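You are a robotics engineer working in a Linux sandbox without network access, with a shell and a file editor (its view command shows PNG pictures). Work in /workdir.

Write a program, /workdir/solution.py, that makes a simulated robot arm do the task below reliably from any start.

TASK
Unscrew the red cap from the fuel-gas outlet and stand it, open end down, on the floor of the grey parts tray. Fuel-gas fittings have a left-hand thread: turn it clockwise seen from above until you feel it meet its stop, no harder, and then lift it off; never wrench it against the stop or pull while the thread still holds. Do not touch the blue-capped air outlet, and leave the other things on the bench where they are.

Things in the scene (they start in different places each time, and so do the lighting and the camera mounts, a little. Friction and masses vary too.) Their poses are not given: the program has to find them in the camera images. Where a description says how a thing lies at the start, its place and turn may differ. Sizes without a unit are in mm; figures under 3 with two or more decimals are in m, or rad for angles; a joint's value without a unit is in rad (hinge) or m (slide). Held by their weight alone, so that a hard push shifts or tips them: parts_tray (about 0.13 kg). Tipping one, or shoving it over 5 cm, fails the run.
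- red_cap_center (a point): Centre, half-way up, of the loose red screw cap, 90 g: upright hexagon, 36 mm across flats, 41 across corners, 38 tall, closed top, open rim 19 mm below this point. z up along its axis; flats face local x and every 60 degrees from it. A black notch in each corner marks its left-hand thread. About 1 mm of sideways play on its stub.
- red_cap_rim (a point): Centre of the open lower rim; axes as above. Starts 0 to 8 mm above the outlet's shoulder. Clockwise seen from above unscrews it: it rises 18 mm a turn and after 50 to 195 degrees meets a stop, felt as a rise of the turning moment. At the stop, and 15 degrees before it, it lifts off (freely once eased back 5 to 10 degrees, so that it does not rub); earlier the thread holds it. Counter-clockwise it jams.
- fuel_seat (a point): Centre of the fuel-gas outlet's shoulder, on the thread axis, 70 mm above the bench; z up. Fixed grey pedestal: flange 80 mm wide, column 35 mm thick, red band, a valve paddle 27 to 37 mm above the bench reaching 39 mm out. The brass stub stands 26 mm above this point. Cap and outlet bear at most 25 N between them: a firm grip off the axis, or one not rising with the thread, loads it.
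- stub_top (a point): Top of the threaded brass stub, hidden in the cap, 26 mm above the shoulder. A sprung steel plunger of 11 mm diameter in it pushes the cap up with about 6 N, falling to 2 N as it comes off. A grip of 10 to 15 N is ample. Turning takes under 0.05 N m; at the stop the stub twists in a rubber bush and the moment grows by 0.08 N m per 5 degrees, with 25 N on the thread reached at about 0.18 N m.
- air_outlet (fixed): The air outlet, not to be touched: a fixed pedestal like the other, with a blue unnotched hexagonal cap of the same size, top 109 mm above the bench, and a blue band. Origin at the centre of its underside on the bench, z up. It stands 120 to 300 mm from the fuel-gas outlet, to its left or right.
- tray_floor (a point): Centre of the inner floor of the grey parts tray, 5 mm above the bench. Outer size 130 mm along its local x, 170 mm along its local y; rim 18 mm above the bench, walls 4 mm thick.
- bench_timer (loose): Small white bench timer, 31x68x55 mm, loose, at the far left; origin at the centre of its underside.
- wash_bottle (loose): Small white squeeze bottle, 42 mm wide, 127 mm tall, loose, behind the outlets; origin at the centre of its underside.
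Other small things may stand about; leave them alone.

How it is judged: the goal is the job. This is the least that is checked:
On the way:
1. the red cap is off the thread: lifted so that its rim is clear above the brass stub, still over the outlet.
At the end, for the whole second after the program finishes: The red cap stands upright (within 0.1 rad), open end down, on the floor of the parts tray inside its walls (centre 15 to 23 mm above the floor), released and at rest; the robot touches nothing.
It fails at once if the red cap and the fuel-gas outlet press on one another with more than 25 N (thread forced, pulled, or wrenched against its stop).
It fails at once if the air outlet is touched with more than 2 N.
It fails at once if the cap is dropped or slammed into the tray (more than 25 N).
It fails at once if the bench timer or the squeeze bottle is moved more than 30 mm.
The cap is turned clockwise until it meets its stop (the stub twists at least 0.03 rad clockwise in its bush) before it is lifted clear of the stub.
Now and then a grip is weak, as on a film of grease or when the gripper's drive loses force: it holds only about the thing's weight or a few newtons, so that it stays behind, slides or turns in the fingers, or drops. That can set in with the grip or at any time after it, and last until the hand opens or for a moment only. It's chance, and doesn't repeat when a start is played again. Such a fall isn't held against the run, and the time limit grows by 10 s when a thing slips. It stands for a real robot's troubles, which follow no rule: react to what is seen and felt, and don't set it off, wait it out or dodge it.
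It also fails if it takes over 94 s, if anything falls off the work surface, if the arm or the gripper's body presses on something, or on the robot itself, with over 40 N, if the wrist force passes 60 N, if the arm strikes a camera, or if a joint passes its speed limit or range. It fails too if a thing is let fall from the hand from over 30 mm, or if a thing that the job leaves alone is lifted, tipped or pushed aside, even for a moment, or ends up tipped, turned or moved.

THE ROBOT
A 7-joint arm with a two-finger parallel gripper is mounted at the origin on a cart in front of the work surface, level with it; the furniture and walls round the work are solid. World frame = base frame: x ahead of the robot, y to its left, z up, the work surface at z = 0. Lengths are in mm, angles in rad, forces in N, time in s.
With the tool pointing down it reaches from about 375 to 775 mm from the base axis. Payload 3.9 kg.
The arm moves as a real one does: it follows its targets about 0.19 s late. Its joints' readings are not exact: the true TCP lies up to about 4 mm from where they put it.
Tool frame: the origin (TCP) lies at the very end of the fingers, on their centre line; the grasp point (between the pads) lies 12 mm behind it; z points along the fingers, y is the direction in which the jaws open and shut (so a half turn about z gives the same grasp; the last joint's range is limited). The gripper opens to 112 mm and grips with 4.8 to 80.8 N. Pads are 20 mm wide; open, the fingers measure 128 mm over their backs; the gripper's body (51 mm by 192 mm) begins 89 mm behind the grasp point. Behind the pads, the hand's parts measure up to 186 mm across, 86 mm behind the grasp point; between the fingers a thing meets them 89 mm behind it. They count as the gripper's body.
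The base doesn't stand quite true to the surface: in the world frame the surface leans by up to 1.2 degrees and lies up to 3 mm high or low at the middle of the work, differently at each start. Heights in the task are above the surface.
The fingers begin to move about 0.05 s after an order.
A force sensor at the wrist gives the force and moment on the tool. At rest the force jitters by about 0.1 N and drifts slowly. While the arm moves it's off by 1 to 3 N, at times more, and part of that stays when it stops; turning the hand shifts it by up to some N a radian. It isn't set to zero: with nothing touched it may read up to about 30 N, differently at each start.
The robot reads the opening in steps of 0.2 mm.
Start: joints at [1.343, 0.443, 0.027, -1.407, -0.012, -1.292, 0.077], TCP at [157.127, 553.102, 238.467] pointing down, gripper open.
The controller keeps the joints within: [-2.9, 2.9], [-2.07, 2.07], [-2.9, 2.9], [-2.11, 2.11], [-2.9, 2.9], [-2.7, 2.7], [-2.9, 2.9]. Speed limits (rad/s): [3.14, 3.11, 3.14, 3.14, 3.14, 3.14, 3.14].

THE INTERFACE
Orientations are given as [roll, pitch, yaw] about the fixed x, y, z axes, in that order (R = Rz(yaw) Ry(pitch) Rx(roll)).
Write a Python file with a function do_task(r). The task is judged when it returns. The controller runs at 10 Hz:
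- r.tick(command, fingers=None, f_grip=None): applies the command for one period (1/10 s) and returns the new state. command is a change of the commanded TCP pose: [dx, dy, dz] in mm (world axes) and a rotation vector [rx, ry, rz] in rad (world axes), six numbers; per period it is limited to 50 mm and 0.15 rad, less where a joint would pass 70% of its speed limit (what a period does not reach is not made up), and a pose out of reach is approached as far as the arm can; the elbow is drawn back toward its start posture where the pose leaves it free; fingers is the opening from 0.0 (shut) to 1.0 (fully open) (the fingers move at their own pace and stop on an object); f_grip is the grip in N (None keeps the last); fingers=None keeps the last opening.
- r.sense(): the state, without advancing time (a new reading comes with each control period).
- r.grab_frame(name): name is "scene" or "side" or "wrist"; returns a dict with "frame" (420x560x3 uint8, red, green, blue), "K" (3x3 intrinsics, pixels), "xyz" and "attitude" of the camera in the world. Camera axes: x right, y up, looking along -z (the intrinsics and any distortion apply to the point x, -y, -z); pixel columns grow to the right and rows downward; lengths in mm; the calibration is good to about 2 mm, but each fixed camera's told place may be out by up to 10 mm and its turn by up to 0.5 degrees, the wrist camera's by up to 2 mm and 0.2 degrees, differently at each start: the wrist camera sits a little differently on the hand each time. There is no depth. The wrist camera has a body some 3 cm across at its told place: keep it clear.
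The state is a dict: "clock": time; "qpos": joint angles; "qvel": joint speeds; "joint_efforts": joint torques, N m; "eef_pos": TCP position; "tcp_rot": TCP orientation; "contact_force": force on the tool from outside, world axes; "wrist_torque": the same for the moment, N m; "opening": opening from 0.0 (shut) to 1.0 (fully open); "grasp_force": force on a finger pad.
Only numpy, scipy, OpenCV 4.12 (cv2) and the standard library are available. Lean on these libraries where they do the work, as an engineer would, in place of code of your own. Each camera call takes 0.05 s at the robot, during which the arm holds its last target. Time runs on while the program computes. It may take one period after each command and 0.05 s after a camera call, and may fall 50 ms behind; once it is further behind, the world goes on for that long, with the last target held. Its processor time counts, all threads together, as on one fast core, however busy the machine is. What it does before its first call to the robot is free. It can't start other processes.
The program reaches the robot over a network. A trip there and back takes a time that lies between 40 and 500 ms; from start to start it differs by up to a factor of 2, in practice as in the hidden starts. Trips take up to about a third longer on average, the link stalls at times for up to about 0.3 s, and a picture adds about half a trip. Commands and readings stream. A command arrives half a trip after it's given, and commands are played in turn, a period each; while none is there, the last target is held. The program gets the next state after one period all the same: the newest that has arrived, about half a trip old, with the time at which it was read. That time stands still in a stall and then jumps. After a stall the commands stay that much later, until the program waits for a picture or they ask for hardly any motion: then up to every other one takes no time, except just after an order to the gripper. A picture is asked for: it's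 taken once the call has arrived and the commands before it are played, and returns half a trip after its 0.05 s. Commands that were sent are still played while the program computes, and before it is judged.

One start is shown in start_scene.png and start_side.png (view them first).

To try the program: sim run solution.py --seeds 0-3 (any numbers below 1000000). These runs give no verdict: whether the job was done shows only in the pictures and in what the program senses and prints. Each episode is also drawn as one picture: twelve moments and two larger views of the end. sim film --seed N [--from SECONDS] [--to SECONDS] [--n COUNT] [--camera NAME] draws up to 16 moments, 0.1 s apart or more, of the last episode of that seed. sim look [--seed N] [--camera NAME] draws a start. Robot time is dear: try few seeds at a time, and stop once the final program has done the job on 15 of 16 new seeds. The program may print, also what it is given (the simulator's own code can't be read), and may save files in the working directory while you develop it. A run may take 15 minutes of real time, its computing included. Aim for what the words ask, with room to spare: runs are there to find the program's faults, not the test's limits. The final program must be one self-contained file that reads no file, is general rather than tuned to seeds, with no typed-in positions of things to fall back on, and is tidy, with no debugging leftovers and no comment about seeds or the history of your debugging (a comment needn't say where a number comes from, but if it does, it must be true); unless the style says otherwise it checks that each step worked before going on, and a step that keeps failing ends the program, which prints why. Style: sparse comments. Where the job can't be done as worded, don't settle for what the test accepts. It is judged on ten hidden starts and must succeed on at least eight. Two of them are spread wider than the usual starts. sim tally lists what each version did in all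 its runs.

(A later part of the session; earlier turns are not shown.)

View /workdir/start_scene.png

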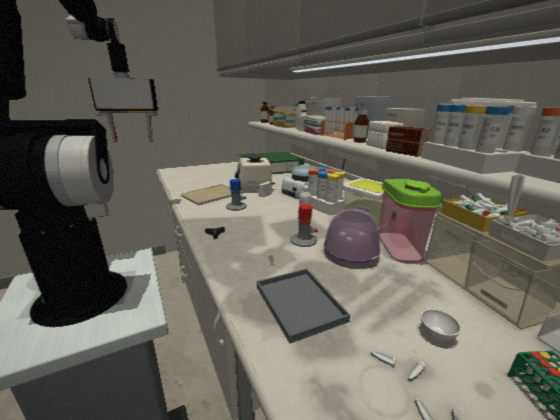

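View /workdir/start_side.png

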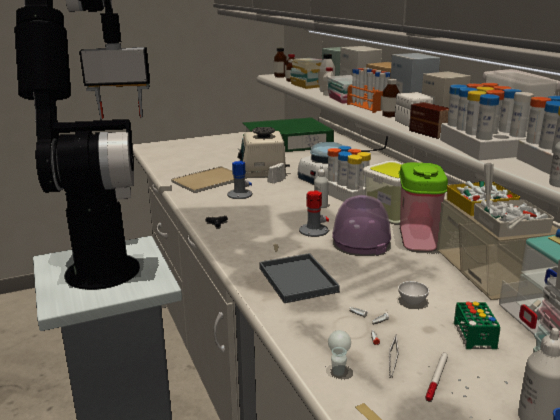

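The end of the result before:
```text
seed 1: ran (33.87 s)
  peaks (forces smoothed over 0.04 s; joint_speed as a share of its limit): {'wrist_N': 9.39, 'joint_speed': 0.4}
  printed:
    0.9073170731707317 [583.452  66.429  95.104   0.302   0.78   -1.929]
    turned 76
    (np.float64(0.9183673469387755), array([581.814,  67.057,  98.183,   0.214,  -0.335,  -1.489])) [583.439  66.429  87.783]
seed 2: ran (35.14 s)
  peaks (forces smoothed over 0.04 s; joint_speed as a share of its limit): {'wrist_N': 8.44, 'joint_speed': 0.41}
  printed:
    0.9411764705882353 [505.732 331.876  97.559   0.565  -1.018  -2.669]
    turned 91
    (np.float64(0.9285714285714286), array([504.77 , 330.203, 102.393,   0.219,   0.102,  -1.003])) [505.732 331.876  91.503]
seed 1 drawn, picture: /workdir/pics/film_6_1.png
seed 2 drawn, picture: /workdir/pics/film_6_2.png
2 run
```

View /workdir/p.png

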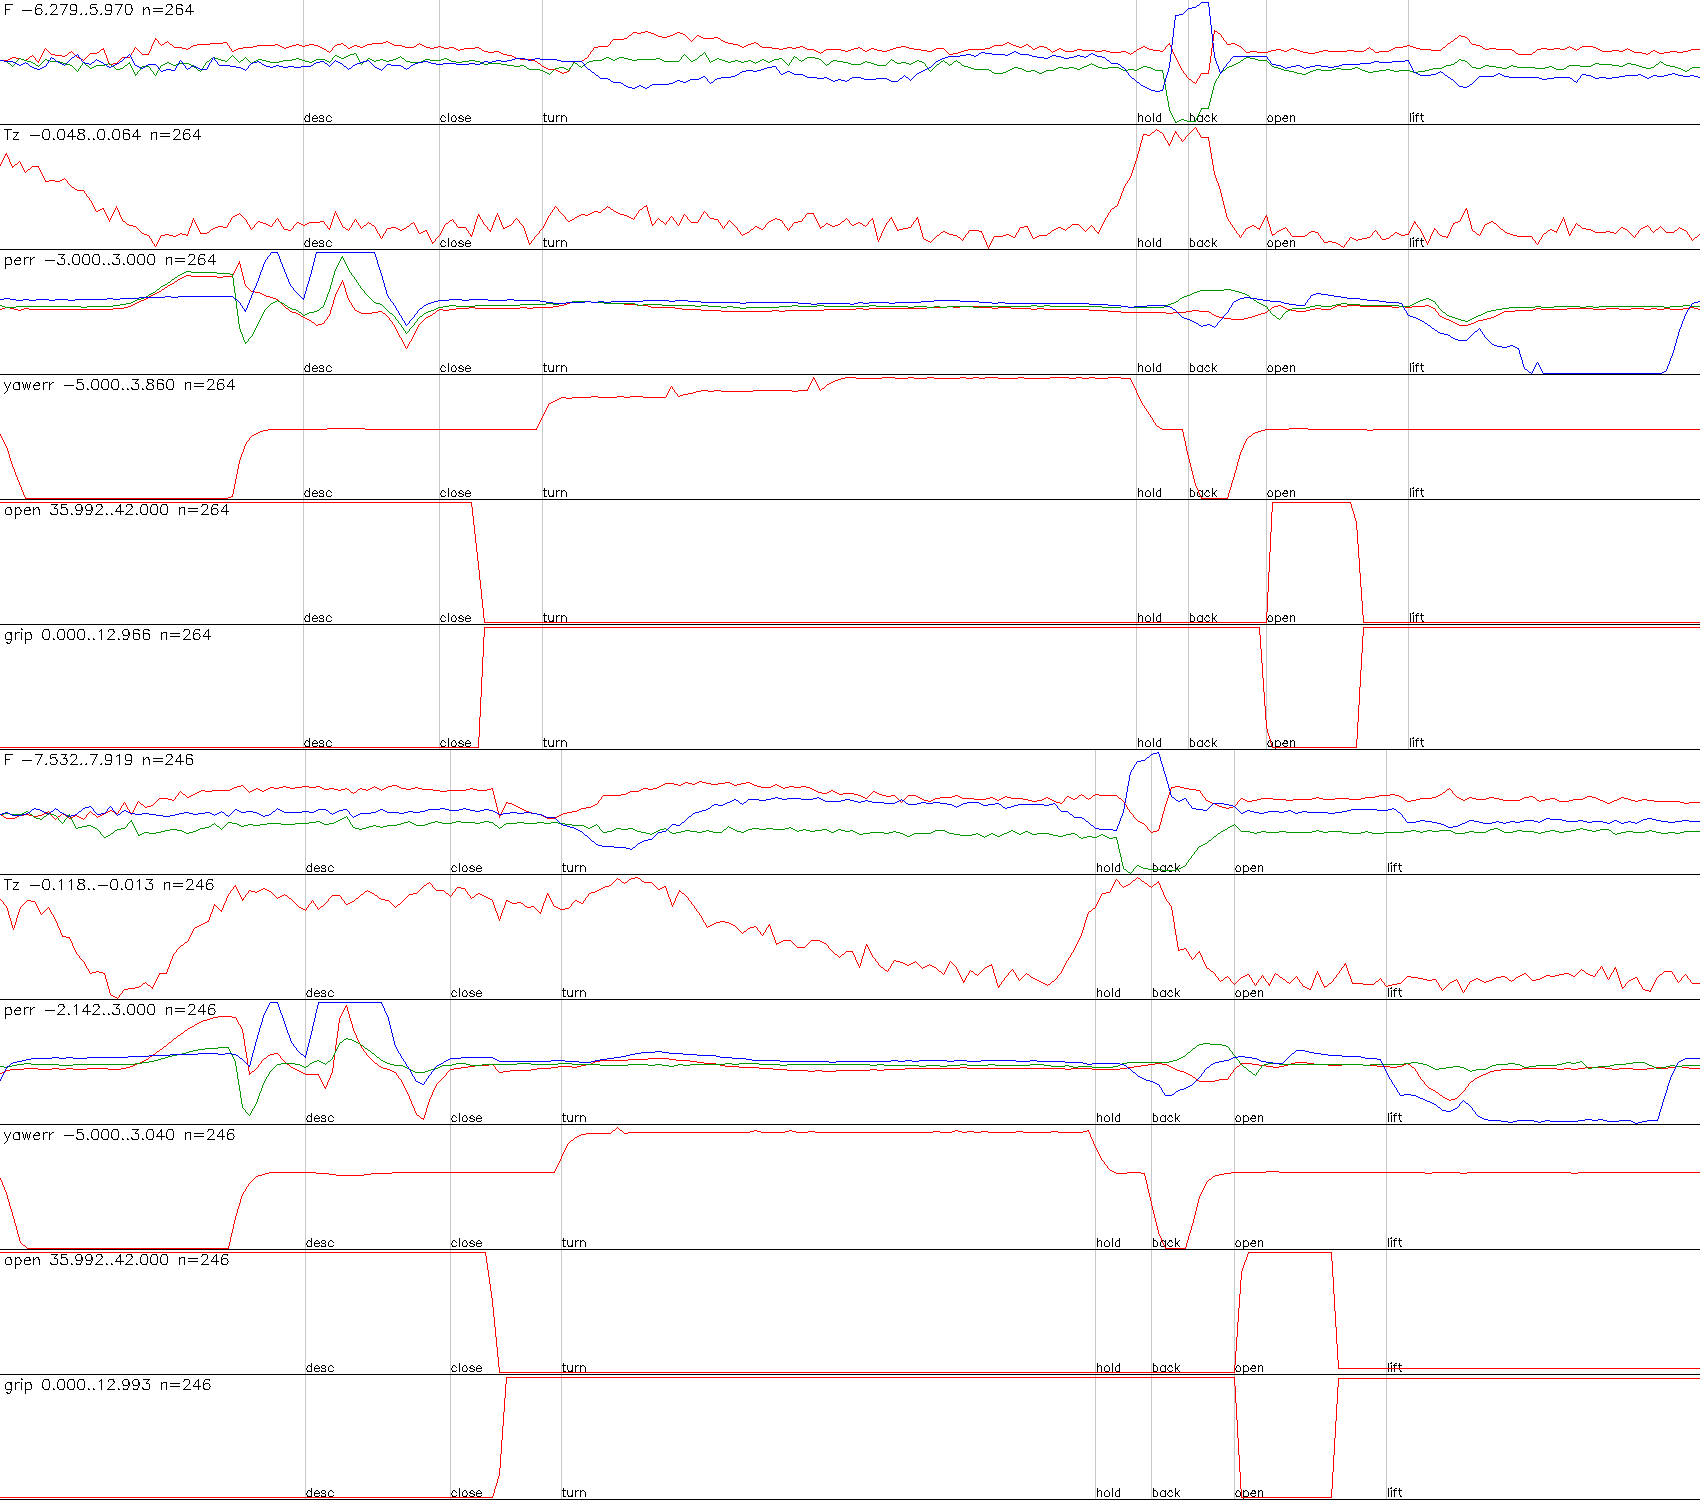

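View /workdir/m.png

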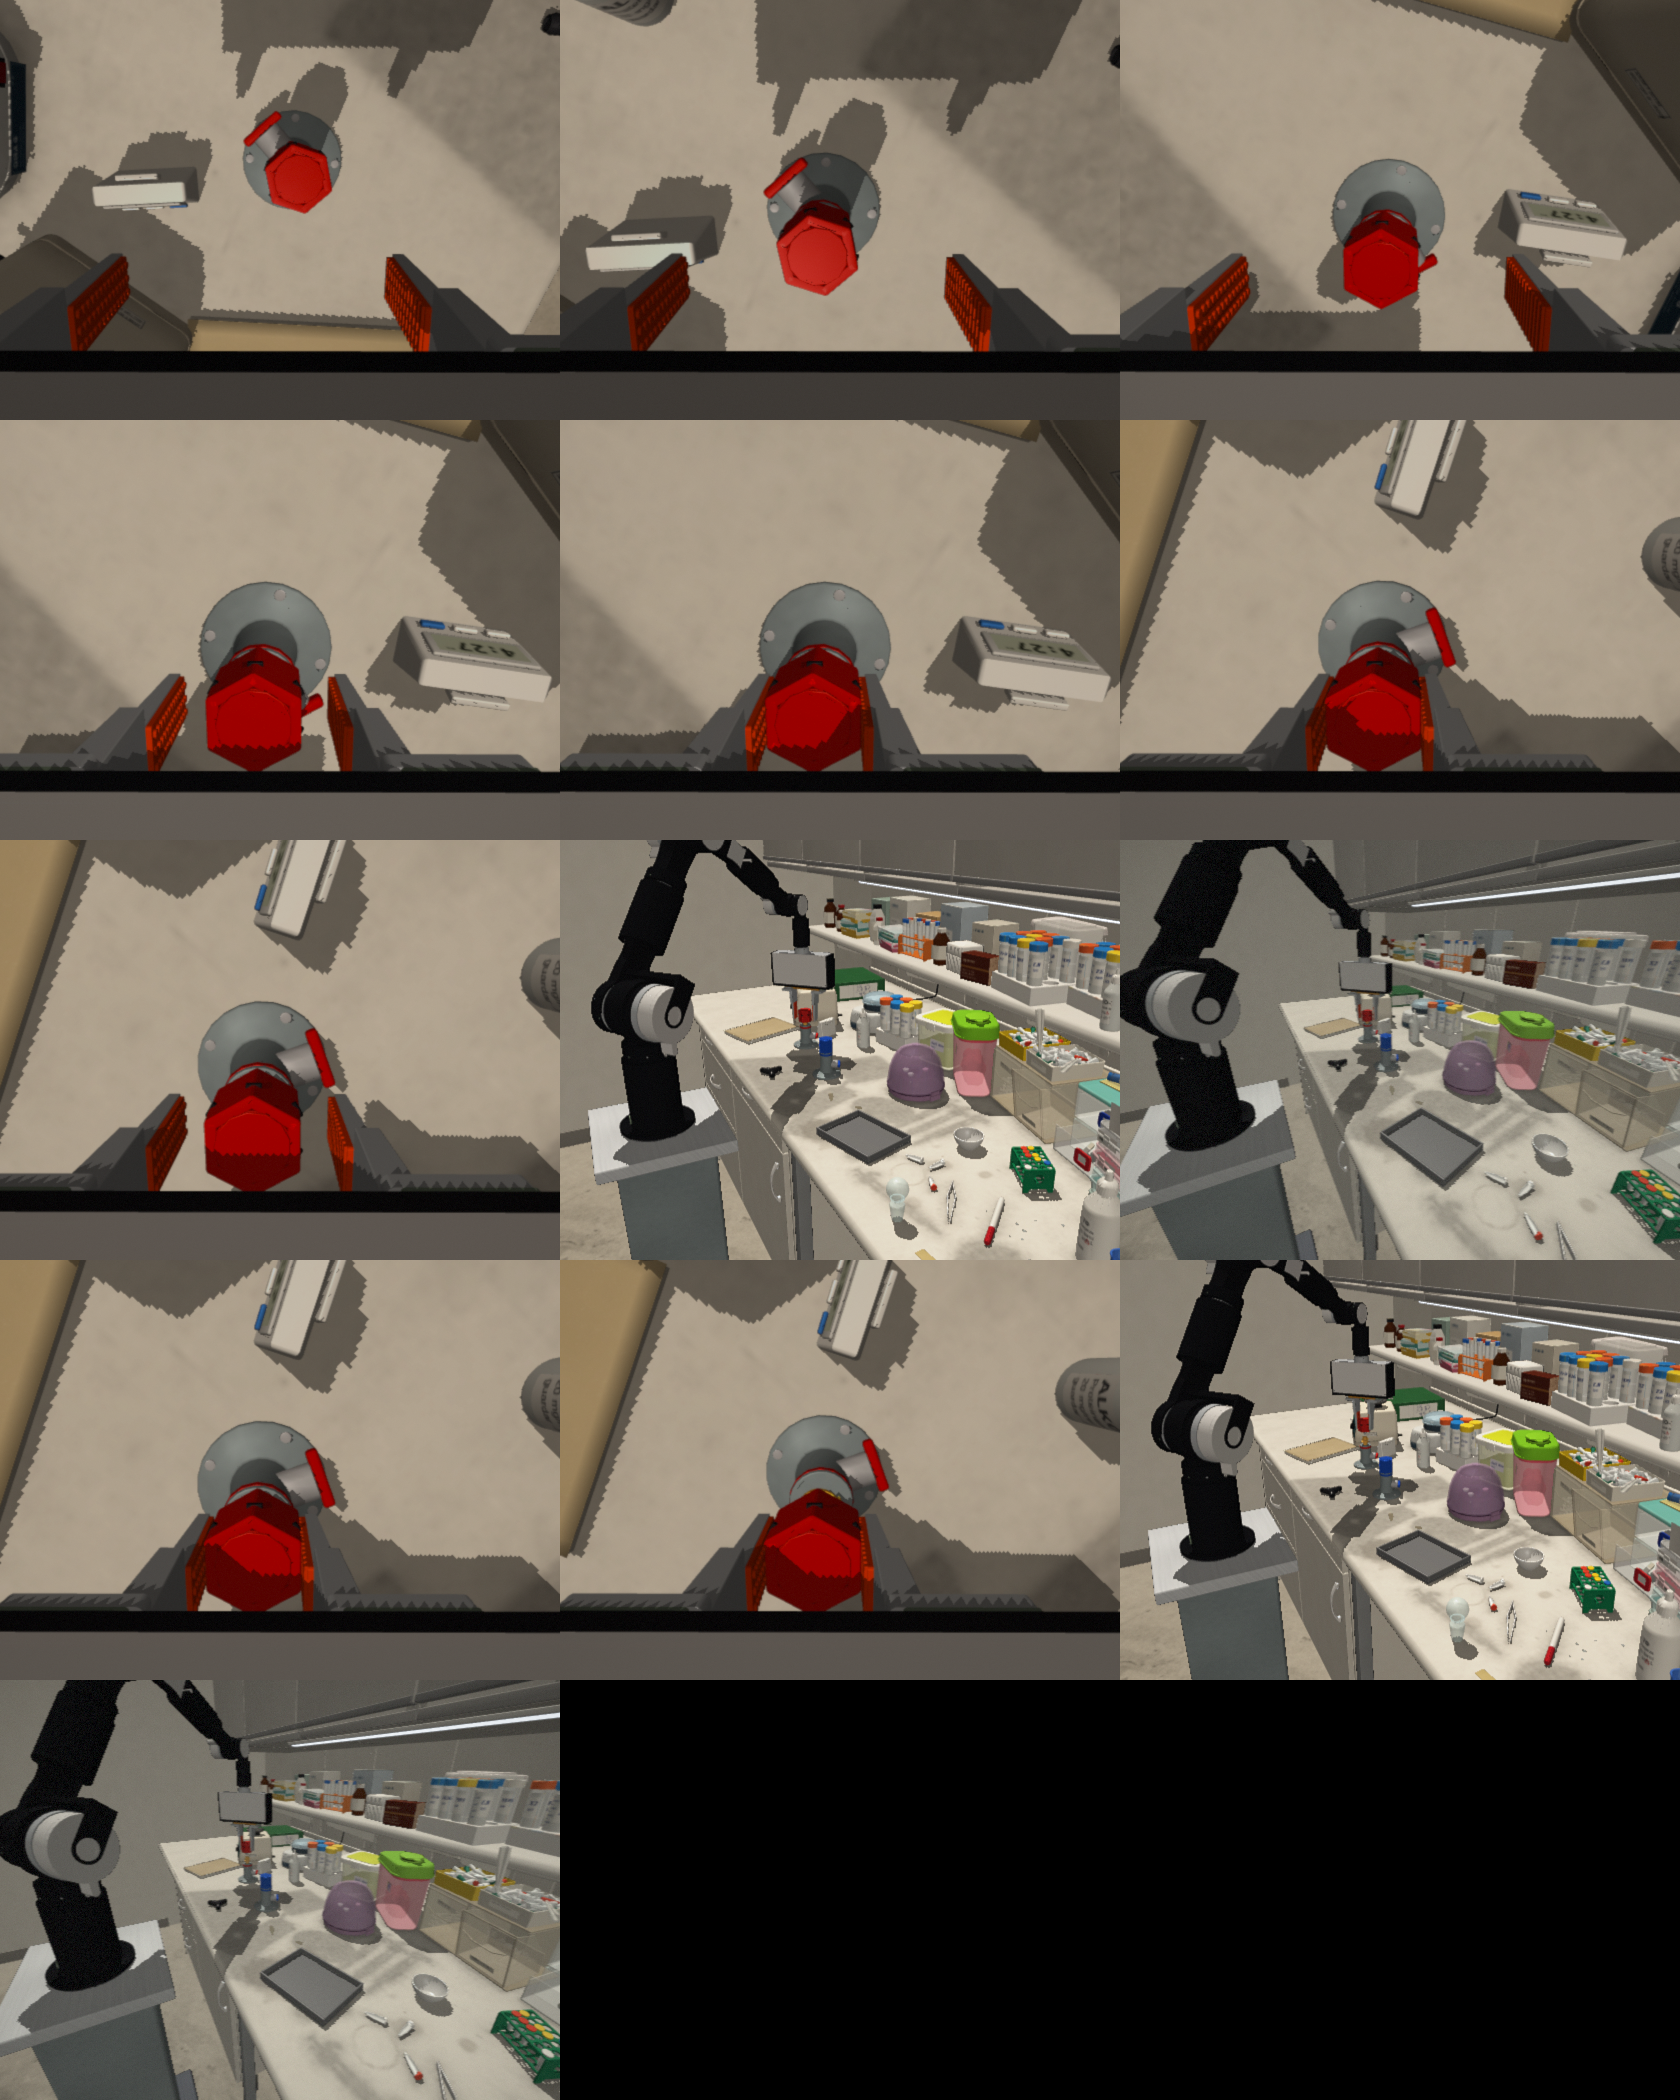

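```bash
cd /workdir; python3 -c "
import pickle,numpy as np
np.set_printoptions(precision=3,suppress=True,linewidth=220)
L=pickle.load(open('d/l_12609.pk','rb'));L=[l for l in L if l['ph']!='a']
for i,l in enumerate(L):
  if (i<100 and i%2==0) or (i<150 and i%8==0) or 150<=i<190 or (i>198 and i%3==0): print(i,l['ph'],round(l['clock'],2),l['qpos'],(l['eef_pos']-l['p']).round(2),l['contact_force'].round(1),l['wrist_torque'],l['joint_efforts'][:4].round(1))
"
```

```text
0 free 6.07 [ 0.705  0.609 -0.086 -1.433  0.054 -1.102  1.81 ] [0.17 0.35 0.66] [-1.7 -2.2 -9.2] [ 0.065 -0.151  0.028] [ -9.8 -54.6   2.7   6.1]
2 free 6.26 [ 0.701  0.608 -0.079 -1.435  0.049 -1.102  1.809] [0.21 0.24 0.63] [-1.3 -2.8 -9.3] [ 0.053 -0.156  0.027] [-10.9 -55.4   3.9   6. ]
4 free 6.46 [ 0.691  0.604 -0.063 -1.439  0.039 -1.101  1.776] [0.18 0.31 0.63] [-1.6 -2.2 -9.4] [ 0.062 -0.156  0.022] [-11.1 -55.3   4.1   5.9]
6 free 6.67 [ 0.675  0.598 -0.038 -1.445  0.022 -1.099  1.705] [0.14 0.3  0.62] [ -1.8  -2.8 -10.1] [ 0.075 -0.159  0.028] [-11.3 -55.2   4.4   5.9]
8 free 6.87 [ 0.655  0.592 -0.006 -1.453  0.002 -1.098  1.599] [0.15 0.28 0.62] [-1.  -2.3 -8.9] [ 0.096 -0.142  0.015] [-11.5 -55.1   4.8   5.9]
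10 free 7.06 [ 0.632  0.584  0.031 -1.462 -0.02  -1.096  1.462] [0.13 0.31 0.63] [-1.2 -2.5 -9.7] [ 0.101 -0.133  0.016] [-11.5 -54.9   5.1   5.8]
12 free 7.27 [ 0.603  0.576  0.075 -1.473 -0.048 -1.094  1.28 ] [0.14 0.28 0.63] [-1.3 -3.3 -8.6] [ 0.128 -0.1    0.005] [-11.6 -54.5   5.4   5.8]
14 free 7.47 [ 0.572  0.568  0.122 -1.484 -0.075 -1.093  1.077] [0.14 0.29 0.64] [-0.9 -3.  -9.6] [ 0.15  -0.075 -0.004] [-11.6 -54.2   5.8   5.8]
16 free 7.67 [ 0.54   0.561  0.17  -1.496 -0.102 -1.093  0.851] [0.14 0.3  0.65] [-0.4 -2.7 -9.5] [ 0.163 -0.042 -0.011] [-11.5 -53.8   6.1   5.8]
18 free 7.87 [ 0.508  0.554  0.218 -1.507 -0.129 -1.093  0.609] [0.18 0.32 0.66] [-1.9 -3.1 -9.6] [ 0.172 -0.01  -0.009] [-11.4 -53.5   6.3   5.8]
20 free 8.07 [ 0.476  0.549  0.264 -1.518 -0.154 -1.093  0.357] [0.31 0.46 0.7 ] [-1.3 -2.3 -8.6] [ 0.15   0.042 -0.026] [-11.3 -53.2   6.5   5.8]
22 free 8.27 [ 0.447  0.545  0.307 -1.529 -0.177 -1.093  0.102] [0.61 0.7  0.73] [ -1.   -2.7 -10. ] [ 0.15   0.074 -0.034] [-11.  -52.9   6.7   5.8]
24 free 8.47 [ 0.42   0.541  0.346 -1.538 -0.198 -1.093 -0.149] [0.94 1.05 0.75] [ 0.6 -3.6 -9.6] [ 0.11   0.11  -0.046] [-10.8 -52.7   6.7   5.8]
26 free 8.66 [ 0.398  0.539  0.378 -1.545 -0.214 -1.093 -0.38 ] [1.31 1.46 0.78] [  0.3  -2.3 -10.1] [ 0.083  0.132 -0.035] [-10.5 -52.4   6.8   5.9]
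28 free 8.87 [ 0.379  0.538  0.405 -1.551 -0.228 -1.093 -0.612] [1.68 1.89 0.8 ] [-0.3 -2.4 -9.1] [ 0.049  0.135 -0.035] [-10.2 -52.3   6.8   5.9]
30 free 9.07 [ 0.366  0.537  0.424 -1.555 -0.237 -1.093 -0.812] [1.8  1.99 0.82] [-0.1 -2.8 -9.7] [-0.002  0.158 -0.02 ] [ -9.9 -52.3   6.7   5.9]
32 free 9.27 [ 0.359  0.537  0.433 -1.557 -0.242 -1.094 -0.983] [1.8  1.97 0.8 ] [  0.1  -2.4 -10.1] [-0.009  0.142 -0.034] [ -9.5 -52.2   6.5   6. ]
34 free 9.47 [ 0.358  0.537  0.435 -1.557 -0.243 -1.095 -1.122] [1.75 1.95 0.8 ] [ 0.1 -2.1 -9.7] [-0.035  0.14  -0.027] [ -5.4 -51.5   3.5   6.9]
36 free 9.62 [ 0.358  0.537  0.435 -1.557 -0.243 -1.095 -1.201] [1.78 1.88 0.8 ] [-0.7 -1.7 -9.8] [-0.001  0.158 -0.02 ] [  8.8 -50.   -7.1   9.8]
38 free 9.87 [ 0.368  0.537  0.416 -1.557 -0.235 -1.095 -1.283] [ 1.36 -1.56  0.03] [ -0.3  -1.8 -10.2] [-0.045  0.138 -0.021] [ 11.5 -44.5  -6.1  18.9]
40 free 10.06 [ 0.387  0.537  0.391 -1.549 -0.221 -1.097 -1.309] [ 1.01 -0.55  1.66] [-0.1 -2.1 -9.3] [-0.05   0.129 -0.023] [ 10.3 -34.   -5.9  17.7]
42 free 10.27 [ 0.408  0.537  0.363 -1.541 -0.206 -1.097 -1.324] [0.76 0.46 3.18] [-0.1 -2.4 -9.9] [-0.059  0.136 -0.028] [  9.8 -17.7  -5.9  17.8]
44 free 10.47 [ 0.425  0.54   0.338 -1.534 -0.192 -1.097 -1.336] [0.29 0.41 2.11] [-0.4 -2.1 -9.9] [-0.051  0.138 -0.031] [  9.9 -20.3  -6.   17.9]
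46 free 10.67 [ 0.441  0.544  0.315 -1.529 -0.18  -1.097 -1.346] [-0.07  0.1   0.93] [-0.  -2.  -9.9] [-0.052  0.129 -0.024] [  9.9 -20.6  -6.1  17.8]
48 desc 11.03 [ 0.461  0.548  0.286 -1.522 -0.164 -1.097 -1.36 ] [-0.42  0.02  1.81] [-0.  -2.3 -9.7] [-0.039  0.137 -0.024] [ 10.5 -20.3  -7.1  17.8]
50 desc 11.23 [ 0.471  0.551  0.27  -1.52  -0.156 -1.094 -1.367] [-0.54  0.31  9.19] [-0.4 -2.1 -9.3] [-0.058  0.122 -0.023] [ 10.1 -18.6  -6.6  17.2]
52 desc 11.43 [ 0.483  0.56   0.251 -1.52  -0.149 -1.078 -1.373] [ 0.86  2.14 17.45] [-0.1 -1.7 -9.2] [-0.052  0.129 -0.014] [  9.8 -18.6  -6.7   6.9]
54 desc 11.63 [ 0.496  0.576  0.23  -1.53  -0.142 -1.049 -1.378] [ 0.65  2.11 17.91] [ -0.4  -1.7 -10.1] [-0.051  0.133 -0.031] [  9.8 -19.9  -6.8   5.6]
56 desc 11.82 [ 0.506  0.593  0.212 -1.541 -0.137 -1.022 -1.383] [-0.06  1.18 12.6 ] [-0.3 -2.6 -9.4] [-0.051  0.126 -0.03 ] [  9.7 -21.8  -6.8   5.7]
58 desc 12.03 [ 0.516  0.607  0.196 -1.547 -0.13  -1.001 -1.388] [-0.01  0.47  3.75] [ 0.1 -2.3 -9.8] [-0.054  0.129 -0.027] [  9.7 -23.7  -6.9   5.8]
60 desc 12.23 [ 0.524  0.611  0.182 -1.547 -0.123 -0.995 -1.394] [-0.21  0.11  0.85] [ 0.3 -2.2 -9.6] [-0.037  0.135 -0.03 ] [  9.7 -22.6  -7.    8. ]
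62 desc 12.43 [ 0.532  0.613  0.171 -1.547 -0.116 -0.994 -1.4  ] [-1.22 -0.62 -0.17] [-0.1 -1.8 -9.7] [-0.043  0.127 -0.031] [  9.6 -22.1  -7.1  14.6]
64 desc 12.62 [ 0.539  0.615  0.16  -1.545 -0.109 -0.994 -1.405] [-1.19 -0.65 -0.27] [-0.3 -2.4 -9.6] [-0.047  0.127 -0.024] [  9.6 -22.3  -7.2  17.1]
66 desc 12.82 [ 0.546  0.616  0.151 -1.54  -0.102 -0.994 -1.411] [-0.25 -0.01  0.38] [-0.3 -2.  -9.3] [-0.048  0.117 -0.032] [  9.6 -22.3  -7.3  17.1]
68 close 13.15 [ 0.555  0.618  0.137 -1.536 -0.093 -0.994 -1.418] [0.14 0.23 0.58] [-0.2 -2.2 -9.6] [-0.05   0.122 -0.036] [  9.  -22.6  -6.9  17. ]
70 close 13.36 [ 0.558  0.619  0.132 -1.535 -0.089 -0.994 -1.421] [0.14 0.35 0.62] [-0.3 -2.2 -9.5] [-0.057  0.138 -0.021] [  9.7 -22.3  -7.6  17.1]
72 close 13.56 [ 0.563  0.62   0.124 -1.533 -0.084 -0.994 -1.425] [0.2  0.3  0.62] [-0.4 -2.3 -9.6] [-0.053  0.132 -0.029] [  9.6 -22.5  -7.5  17.1]
74 close 13.76 [ 0.568  0.621  0.117 -1.531 -0.08  -0.994 -1.429] [0.22 0.35 0.63] [-0.3 -2.3 -9.6] [-0.055  0.127 -0.016] [  9.6 -22.4  -7.5  17.1]
76 close 13.95 [ 0.572  0.622  0.111 -1.529 -0.075 -0.994 -1.432] [0.18 0.33 0.61] [-0.8 -2.4 -9.4] [-0.095  0.222 -0.032] [  9.5 -22.4  -7.6  17.3]
78 close 14.15 [ 0.576  0.623  0.104 -1.528 -0.071 -0.994 -1.435] [0.2  0.37 0.61] [-1.  -2.6 -9.3] [-0.127  0.281 -0.03 ] [  9.5 -22.5  -7.6  17.4]
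80 close 14.36 [ 0.58   0.624  0.098 -1.526 -0.067 -0.994 -1.439] [0.21 0.35 0.59] [-1.4 -2.8 -9. ] [-0.162  0.358 -0.02 ] [  9.4 -22.5  -7.7  17.6]
82 close 14.56 [ 0.584  0.625  0.093 -1.525 -0.063 -0.994 -1.442] [0.22 0.39 0.61] [-1.5 -3.  -9.2] [-0.201  0.435 -0.045] [  9.4 -22.5  -7.7  17.8]
84 turn 14.88 [ 0.588  0.626  0.086 -1.523 -0.059 -0.994 -1.445] [0.25 0.4  0.54] [-2.2 -3.1 -9. ] [-0.257  0.553 -0.03 ] [  9.3 -22.6  -7.7  18.1]
86 turn 15.07 [ 0.592  0.627  0.08  -1.522 -0.054 -0.994 -1.435] [0.32 0.4  0.46] [-2.6 -3.  -9.1] [-0.281  0.591 -0.01 ] [  9.9 -22.6  -8.2  18.4]
88 turn 15.28 [ 0.6    0.629  0.068 -1.519 -0.046 -0.994 -1.408] [0.47 0.5  0.48] [-2.7 -3.2 -9.3] [-0.295  0.593 -0.023] [  9.6 -22.8  -8.   18.4]
90 turn 15.47 [ 0.607  0.631  0.057 -1.516 -0.039 -0.995 -1.379] [0.51 0.53 0.51] [-1.7 -2.9 -9.3] [-0.193  0.361 -0.016] [  9.6 -23.2  -8.1  18. ]
92 turn 15.67 [ 0.613  0.633  0.048 -1.513 -0.032 -0.995 -1.352] [0.5  0.5  0.52] [ -0.3  -2.1 -10.5] [-0.133  0.219 -0.014] [  9.7 -23.4  -8.2  17.8]
94 turn 15.88 [ 0.62   0.634  0.037 -1.511 -0.025 -0.996 -1.321] [0.48 0.46 0.52] [ -0.2  -1.9 -11. ] [-0.06   0.078 -0.009] [  9.7 -23.7  -8.2  17.6]
96 turn 16.07 [ 0.626  0.636  0.029 -1.509 -0.019 -0.996 -1.292] [0.45 0.45 0.53] [  0.5  -1.8 -11.4] [-0.014 -0.04  -0.017] [  9.8 -23.9  -8.3  17.4]
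98 turn 16.27 [ 0.631  0.637  0.02  -1.506 -0.013 -0.997 -1.262] [0.38 0.44 0.56] [  1.2  -2.2 -12. ] [ 0.017 -0.101 -0.021] [  9.8 -24.   -8.3  17.3]
104 turn 16.79 [ 0.643  0.641  0.001 -1.502  0.001 -0.999 -1.181] [0.25 0.35 0.55] [  0.9  -2.3 -11.5] [ 0.062 -0.112 -0.019] [  9.7 -23.7  -8.5  17. ]
112 turn 17.68 [ 0.659  0.645 -0.023 -1.496  0.018 -1.001 -1.047] [0.07 0.24 0.48] [  0.3  -2.2 -10.9] [ 0.047  0.032 -0.029] [  9.6 -23.6  -8.8  17.2]
120 turn 18.47 [ 0.669  0.648 -0.039 -1.491  0.029 -1.002 -0.917] [0.08 0.26 0.5 ] [-0.4 -2.1 -9.8] [ 0.032  0.211 -0.02 ] [  9.4 -23.6  -9.   17.5]
128 turn 19.27 [ 0.677  0.65  -0.051 -1.488  0.038 -1.003 -0.791] [0.15 0.29 0.44] [ -0.5  -2.7 -10.9] [ 0.05   0.21  -0.025] [  9.3 -23.9  -9.2  17.7]
136 turn 20.07 [ 0.682  0.652 -0.06  -1.486  0.044 -1.004 -0.665] [0.2  0.31 0.49] [ -0.6  -2.6 -11. ] [ 0.105  0.198 -0.041] [  9.3 -24.   -9.3  17.7]
144 turn 20.87 [ 0.687  0.653 -0.067 -1.484  0.049 -1.006 -0.531] [0.23 0.26 0.54] [-0.7 -3.2 -9.9] [ 0.084  0.189 -0.042] [  9.3 -23.4  -9.1  17.3]
150 turn 21.48 [ 0.69   0.653 -0.071 -1.483  0.052 -1.006 -0.427] [0.29 0.28 0.54] [-0.5 -2.9 -8.5] [ 0.073  0.142 -0.032] [  9.5 -22.7  -9.   16.9]
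151 turn 21.57 [ 0.69   0.653 -0.072 -1.482  0.052 -1.006 -0.411] [0.28 0.27 0.52] [-0.5 -3.1 -8.8] [ 0.068  0.118 -0.031] [  9.5 -22.7  -8.9  16.9]
152 turn 21.68 [ 0.69   0.653 -0.072 -1.482  0.053 -1.006 -0.392] [0.26 0.29 0.48] [-0.5 -3.1 -8.4] [ 0.071  0.106 -0.032] [  9.5 -22.7  -8.9  16.9]
153 turn 21.77 [ 0.691  0.654 -0.073 -1.482  0.053 -1.007 -0.377] [0.23 0.31 0.48] [-0.4 -3.1 -8.5] [ 0.067  0.105 -0.048] [  9.5 -22.7  -8.9  16.9]
154 turn 21.87 [ 0.691  0.654 -0.074 -1.482  0.053 -1.007 -0.36 ] [0.22 0.32 0.46] [-0.  -3.5 -8.6] [ 0.079  0.091 -0.037] [  9.5 -22.7  -8.9  16.8]
155 turn 21.98 [ 0.691  0.654 -0.074 -1.482  0.054 -1.007 -0.341] [0.23 0.31 0.5 ] [-0.1 -3.5 -8.5] [ 0.085  0.092 -0.037] [  9.5 -22.7  -8.9  16.8]
156 turn 22.07 [ 0.692  0.654 -0.075 -1.482  0.054 -1.007 -0.324] [0.22 0.29 0.46] [ 0.2 -3.2 -8.7] [ 0.09   0.088 -0.035] [  9.6 -22.7  -8.9  16.8]
157 turn 22.18 [ 0.692  0.654 -0.075 -1.481  0.054 -1.007 -0.306] [0.19 0.32 0.45] [-0.1 -2.8 -8.2] [ 0.085  0.062 -0.038] [  9.5 -22.7  -9.   16.8]
158 turn 22.27 [ 0.692  0.654 -0.076 -1.481  0.055 -1.007 -0.291] [0.18 0.31 0.43] [-0.2 -3.  -8.6] [ 0.087  0.073 -0.028] [  9.5 -22.8  -8.9  16.8]
159 turn 22.38 [ 0.693  0.654 -0.076 -1.481  0.055 -1.007 -0.272] [0.17 0.28 0.44] [ 0.1 -3.2 -8.6] [ 0.099  0.056 -0.028] [  9.5 -22.7  -9.   16.8]
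160 turn 22.48 [ 0.693  0.654 -0.076 -1.481  0.055 -1.008 -0.255] [0.14 0.33 0.45] [-0.5 -3.2 -8.7] [ 0.105  0.065 -0.039] [  9.5 -22.8  -8.9  16.8]
161 turn 22.57 [ 0.693  0.654 -0.077 -1.481  0.056 -1.008 -0.237] [0.17 0.3  0.46] [-0.2 -3.5 -8.9] [ 0.112  0.071 -0.036] [  9.5 -22.8  -9.   16.9]
162 turn 22.68 [ 0.693  0.654 -0.077 -1.481  0.056 -1.008 -0.22 ] [0.16 0.34 0.47] [-0.3 -3.2 -9. ] [ 0.107  0.07  -0.036] [  9.5 -22.8  -9.   16.8]
163 turn 22.77 [ 0.694  0.654 -0.078 -1.481  0.056 -1.008 -0.204] [0.16 0.31 0.44] [-0.8 -3.2 -8.6] [ 0.117  0.07  -0.031] [  9.5 -22.8  -9.   16.8]
164 turn 22.87 [ 0.694  0.654 -0.078 -1.48   0.056 -1.008 -0.187] [0.14 0.3  0.43] [-0.4 -2.9 -8.8] [ 0.115  0.081 -0.028] [  9.5 -22.8  -9.   16.9]
165 turn 22.97 [ 0.694  0.654 -0.078 -1.48   0.057 -1.008 -0.17 ] [0.13 0.3  0.43] [-0.7 -2.9 -9. ] [ 0.12   0.078 -0.032] [  9.5 -22.8  -9.   16.9]
166 turn 23.07 [ 0.694  0.654 -0.079 -1.48   0.057 -1.008 -0.151] [0.13 0.3  0.43] [-0.6 -2.9 -8.9] [ 0.111  0.076 -0.025] [  9.5 -22.8  -9.   16.9]
167 turn 23.17 [ 0.695  0.654 -0.079 -1.48   0.057 -1.008 -0.135] [0.16 0.3  0.44] [-0.5 -3.1 -8.7] [ 0.109  0.083 -0.026] [  9.5 -22.8  -9.1  16.9]
168 turn 23.27 [ 0.695  0.654 -0.079 -1.48   0.057 -1.009 -0.116] [0.14 0.3  0.44] [-0.6 -2.8 -8.9] [ 0.123  0.087 -0.032] [  9.4 -22.8  -9.1  16.9]
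169 turn 23.37 [ 0.695  0.654 -0.08  -1.48   0.057 -1.009 -0.101] [0.12 0.29 0.42] [-0.6 -2.4 -8.4] [ 0.111  0.084 -0.027] [  9.4 -22.9  -9.1  17. ]
170 turn 23.48 [ 0.695  0.654 -0.08  -1.48   0.058 -1.009 -0.082] [0.1  0.28 0.42] [-0.7 -2.9 -8.8] [ 0.125  0.104 -0.034] [  9.4 -23.   -9.1  17. ]
171 turn 23.57 [ 0.695  0.654 -0.08  -1.48   0.058 -1.009 -0.065] [0.08 0.26 0.41] [-0.6 -3.  -8.9] [ 0.105  0.116 -0.022] [  9.4 -23.1  -9.1  17.1]
172 turn 23.67 [ 0.696  0.654 -0.081 -1.48   0.058 -1.009 -0.049] [0.03 0.24 0.36] [-0.8 -2.9 -9.4] [ 0.103  0.127 -0.012] [  9.4 -23.2  -9.2  17.2]
173 turn 23.77 [ 0.696  0.654 -0.081 -1.48   0.058 -1.009 -0.031] [0.03 0.25 0.33] [-0.8 -2.9 -9.5] [ 0.113  0.121 -0.008] [  9.4 -23.4  -9.2  17.4]
174 turn 23.88 [ 0.696  0.654 -0.081 -1.479  0.058 -1.009 -0.013] [0.01 0.28 0.32] [ -0.7  -3.2 -10. ] [0.108 0.121 0.009] [  9.4 -23.7  -9.2  17.5]
175 turn 23.98 [ 0.696  0.654 -0.081 -1.479  0.058 -1.009  0.005] [0.02 0.26 0.27] [ -1.   -3.1 -10.8] [0.115 0.106 0.018] [  9.4 -24.   -9.3  17.7]
176 hold 24.07 [ 0.696  0.654 -0.081 -1.479  0.059 -1.009  0.022] [-0.    0.25  0.28] [ -0.6  -3.1 -11.3] [0.11  0.094 0.034] [  9.3 -24.3  -9.4  17.9]
177 hold 24.18 [ 0.696  0.654 -0.082 -1.479  0.059 -1.01   0.039] [-0.02  0.24  0.32] [ -0.2  -2.7 -11.8] [0.122 0.097 0.057] [  9.4 -24.6  -9.4  18. ]
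178 hold 24.24 [ 0.697  0.654 -0.082 -1.479  0.059 -1.01   0.051] [-0.    0.26  0.36] [ -0.5  -2.8 -12.1] [0.118 0.087 0.056] [  9.  -25.2  -9.2  18.1]
179 hold 24.38 [ 0.697  0.654 -0.082 -1.479  0.059 -1.01   0.066] [-0.02  0.25  0.34] [ -0.6  -3.2 -12.3] [0.141 0.096 0.062] [  2.6 -28.8  -3.4  17. ]
180 hold 24.47 [ 0.697  0.654 -0.082 -1.479  0.059 -1.01   0.071] [-0.02  0.25  0.33] [ -0.7  -3.2 -12.2] [0.142 0.092 0.058] [ -4.1 -32.6   3.6  15.5]
181 hold 24.57 [ 0.696  0.654 -0.079 -1.479  0.055 -1.01   0.074] [-0.05  0.4   0.28] [ 0.1 -7.2 -9.8] [-0.76  -0.058  0.047] [ -9.8 -38.    5.6  13. ]
182 hold 24.67 [ 0.694  0.654 -0.075 -1.479  0.051 -1.011  0.077] [-0.02  0.51  0.09] [-1.4 -8.5 -4.6] [-1.012  0.238  0.06 ] [ -8.5 -43.5   5.8  10.4]
183 hold 24.77 [ 0.69   0.654 -0.07  -1.479  0.049 -1.011  0.079] [ 0.01  0.74 -0.26] [-2.6 -8.1 -4.5] [-1.009  0.503  0.051] [ -7.9 -47.    5.2   8.5]
184 back 24.87 [ 0.688  0.654 -0.066 -1.479  0.047 -1.012  0.081] [ 0.06  0.86 -0.37] [-3.4 -8.3 -3.9] [-1.001  0.701  0.057] [ -8.5 -49.5   5.3   7.1]
185 back 24.98 [ 0.686  0.654 -0.063 -1.479  0.044 -1.012  0.083] [ 0.09  0.99 -0.51] [-4.  -8.4 -3.8] [-1.047  0.847  0.064] [ -8.7 -52.    5.2   5.8]
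186 back 25.06 [ 0.684  0.654 -0.06  -1.48   0.042 -1.012  0.083] [ 0.04  1.07 -0.69] [-2.9 -7.1 -3.3] [-0.726  0.588  0.055] [ -9.9 -54.9   5.8   5.6]
187 back 25.06 [ 0.684  0.654 -0.06  -1.48   0.042 -1.012  0.083] [ 0.04  1.07 -0.59] [-2.9 -7.1 -3.3] [-0.726  0.588  0.055] [ -9.9 -54.9   5.8   5.6]
188 back 25.27 [ 0.674  0.651 -0.043 -1.484  0.03  -1.011  0.051] [-0.17  1.11 -0.73] [ 1.4 -4.5 -8.8] [-0.231 -0.331  0.021] [ -9.8 -56.5   5.2   4.5]
189 back 25.38 [ 0.666  0.647 -0.031 -1.489  0.023 -1.008  0.021] [-0.22  1.1  -0.42] [  1.1  -3.4 -10.5] [-0.007 -0.382  0.005] [ -9.5 -56.6   4.5   5.1]
201 open 26.74 [ 0.637  0.635  0.012 -1.503 -0.008 -1.003 -0.089] [0.05 0.18 0.34] [-0.6 -3.5 -9.7] [ 0.15   0.085 -0.037] [-10.  -58.3   3.6   5.5]
204 open 27.03 [ 0.636  0.634  0.013 -1.503 -0.009 -1.003 -0.088] [0.19 0.33 0.95] [-0.8 -3.1 -9.7] [ 0.137  0.082 -0.033] [-10.  -55.1   3.6   5.5]
207 open 27.34 [ 0.635  0.634  0.015 -1.503 -0.01  -1.003 -0.087] [0.34 0.42 0.79] [-0.7 -3.  -9.8] [ 0.148  0.083 -0.043] [-10.  -54.5   3.6   5.5]
210 open 27.99 [ 0.635  0.634  0.016 -1.504 -0.011 -1.003 -0.086] [0.34 0.41 0.69] [-0.7 -2.9 -9.6] [ 0.141  0.087 -0.04 ] [-10.  -54.1   3.6   5.5]
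213 open 28.29 [ 0.634  0.634  0.017 -1.504 -0.012 -1.003 -0.085] [0.31 0.36 0.58] [-0.8 -3.2 -9.3] [ 0.114  0.089 -0.031] [-10.  -54.9   3.6   5.5]
216 open 28.58 [ 0.634  0.634  0.017 -1.504 -0.012 -1.003 -0.085] [0.27 0.34 0.48] [-0.3 -3.2 -9.3] [ 0.12   0.054 -0.033] [ -9.9 -56.2   3.8   5.4]
219 lift 29.05 [ 0.633  0.633  0.018 -1.504 -0.013 -1.003 -0.084] [ 0.28  0.43 -0.23] [ -0.3  -3.4 -10.4] [ 0.12   0.081 -0.023] [ -9.8 -55.6   3.8   5.8]
222 lift 29.35 [ 0.633  0.631  0.019 -1.504 -0.013 -1.003 -0.084] [ 0.2   0.56 -0.83] [ -0.6  -3.  -10.6] [ 0.137  0.083 -0.029] [-10.  -56.2   3.6   8.8]
225 lift 29.64 [ 0.632  0.63   0.02  -1.504 -0.014 -1.007 -0.084] [-0.5  -0.24 -1.3 ] [  0.4  -2.5 -11.2] [ 0.264 -0.144 -0.025] [ -9.9 -56.4   3.6  14.3]
228 lift 29.94 [ 0.632  0.628  0.02  -1.502 -0.014 -1.012 -0.084] [-0.53 -0.29 -1.09] [ -0.   -2.9 -11.5] [ 0.217 -0.127 -0.031] [ -9.8 -56.3   3.7  17.2]
231 lift 30.24 [ 0.631  0.626  0.021 -1.5   -0.014 -1.016 -0.083] [-0.25  0.09 -1.6 ] [ -0.4  -2.7 -10.8] [ 0.149  0.085 -0.023] [-10.  -56.4   3.6  17.7]
234 lift 30.55 [ 0.631  0.623  0.022 -1.497 -0.015 -1.021 -0.083] [ 0.06  0.26 -1.63] [ -0.5  -2.7 -10.9] [ 0.145  0.08  -0.035] [-10.  -56.1   3.7  17.7]
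237 lift 30.63 [ 0.631  0.622  0.022 -1.496 -0.015 -1.023 -0.083] [ 0.12  0.25 -3.8 ] [ -1.   -2.9 -10.9] [ 0.143  0.079 -0.037] [-10.  -56.    3.6  17.7]
240 lift 31.14 [ 0.63   0.618  0.022 -1.493 -0.015 -1.029 -0.083] [ 0.15  0.25 -3.8 ] [ -0.5  -2.8 -11. ] [ 0.151  0.082 -0.031] [-10.  -56.4   3.7  17.8]
243 lift 31.45 [ 0.63   0.615  0.023 -1.49  -0.015 -1.035 -0.082] [ 0.18  0.32 -3.84] [ -0.2  -2.7 -10.9] [ 0.147  0.082 -0.036] [-10.  -55.9   3.7  17.8]
246 lift 31.74 [ 0.63   0.612  0.024 -1.487 -0.016 -1.041 -0.082] [ 0.18  0.3  -3.97] [ -0.2  -2.8 -10.7] [ 0.134  0.083 -0.03 ] [-10.  -55.8   3.7  17.8]
249 lift 32.05 [ 0.629  0.608  0.024 -1.484 -0.016 -1.048 -0.082] [ 0.18  0.31 -3.86] [ -0.7  -2.6 -11. ] [ 0.138  0.075 -0.032] [-10.  -55.7   3.7  17.9]
252 lift 32.35 [ 0.629  0.605  0.025 -1.481 -0.016 -1.054 -0.082] [ 0.16  0.3  -3.89] [ -0.4  -2.5 -10.7] [ 0.145  0.084 -0.031] [-10.  -55.6   3.7  18. ]
255 lift 32.65 [ 0.629  0.602  0.025 -1.478 -0.016 -1.061 -0.082] [ 0.16  0.31 -3.9 ] [ -1.  -3. -11.] [ 0.14   0.081 -0.026] [-10.  -55.5   3.7  18. ]
258 lift 32.95 [ 0.628  0.598  0.026 -1.475 -0.017 -1.067 -0.081] [ 0.19  0.25 -2.87] [ -0.8  -2.7 -10.7] [ 0.144  0.077 -0.033] [-10.  -55.4   3.8  18.1]
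261 lift 33.25 [ 0.628  0.595  0.027 -1.472 -0.017 -1.073 -0.081] [0.19 0.33 0.02] [ -0.7  -3.3 -10.8] [ 0.139  0.083 -0.032] [-10.  -54.8   3.7  18. ]
```

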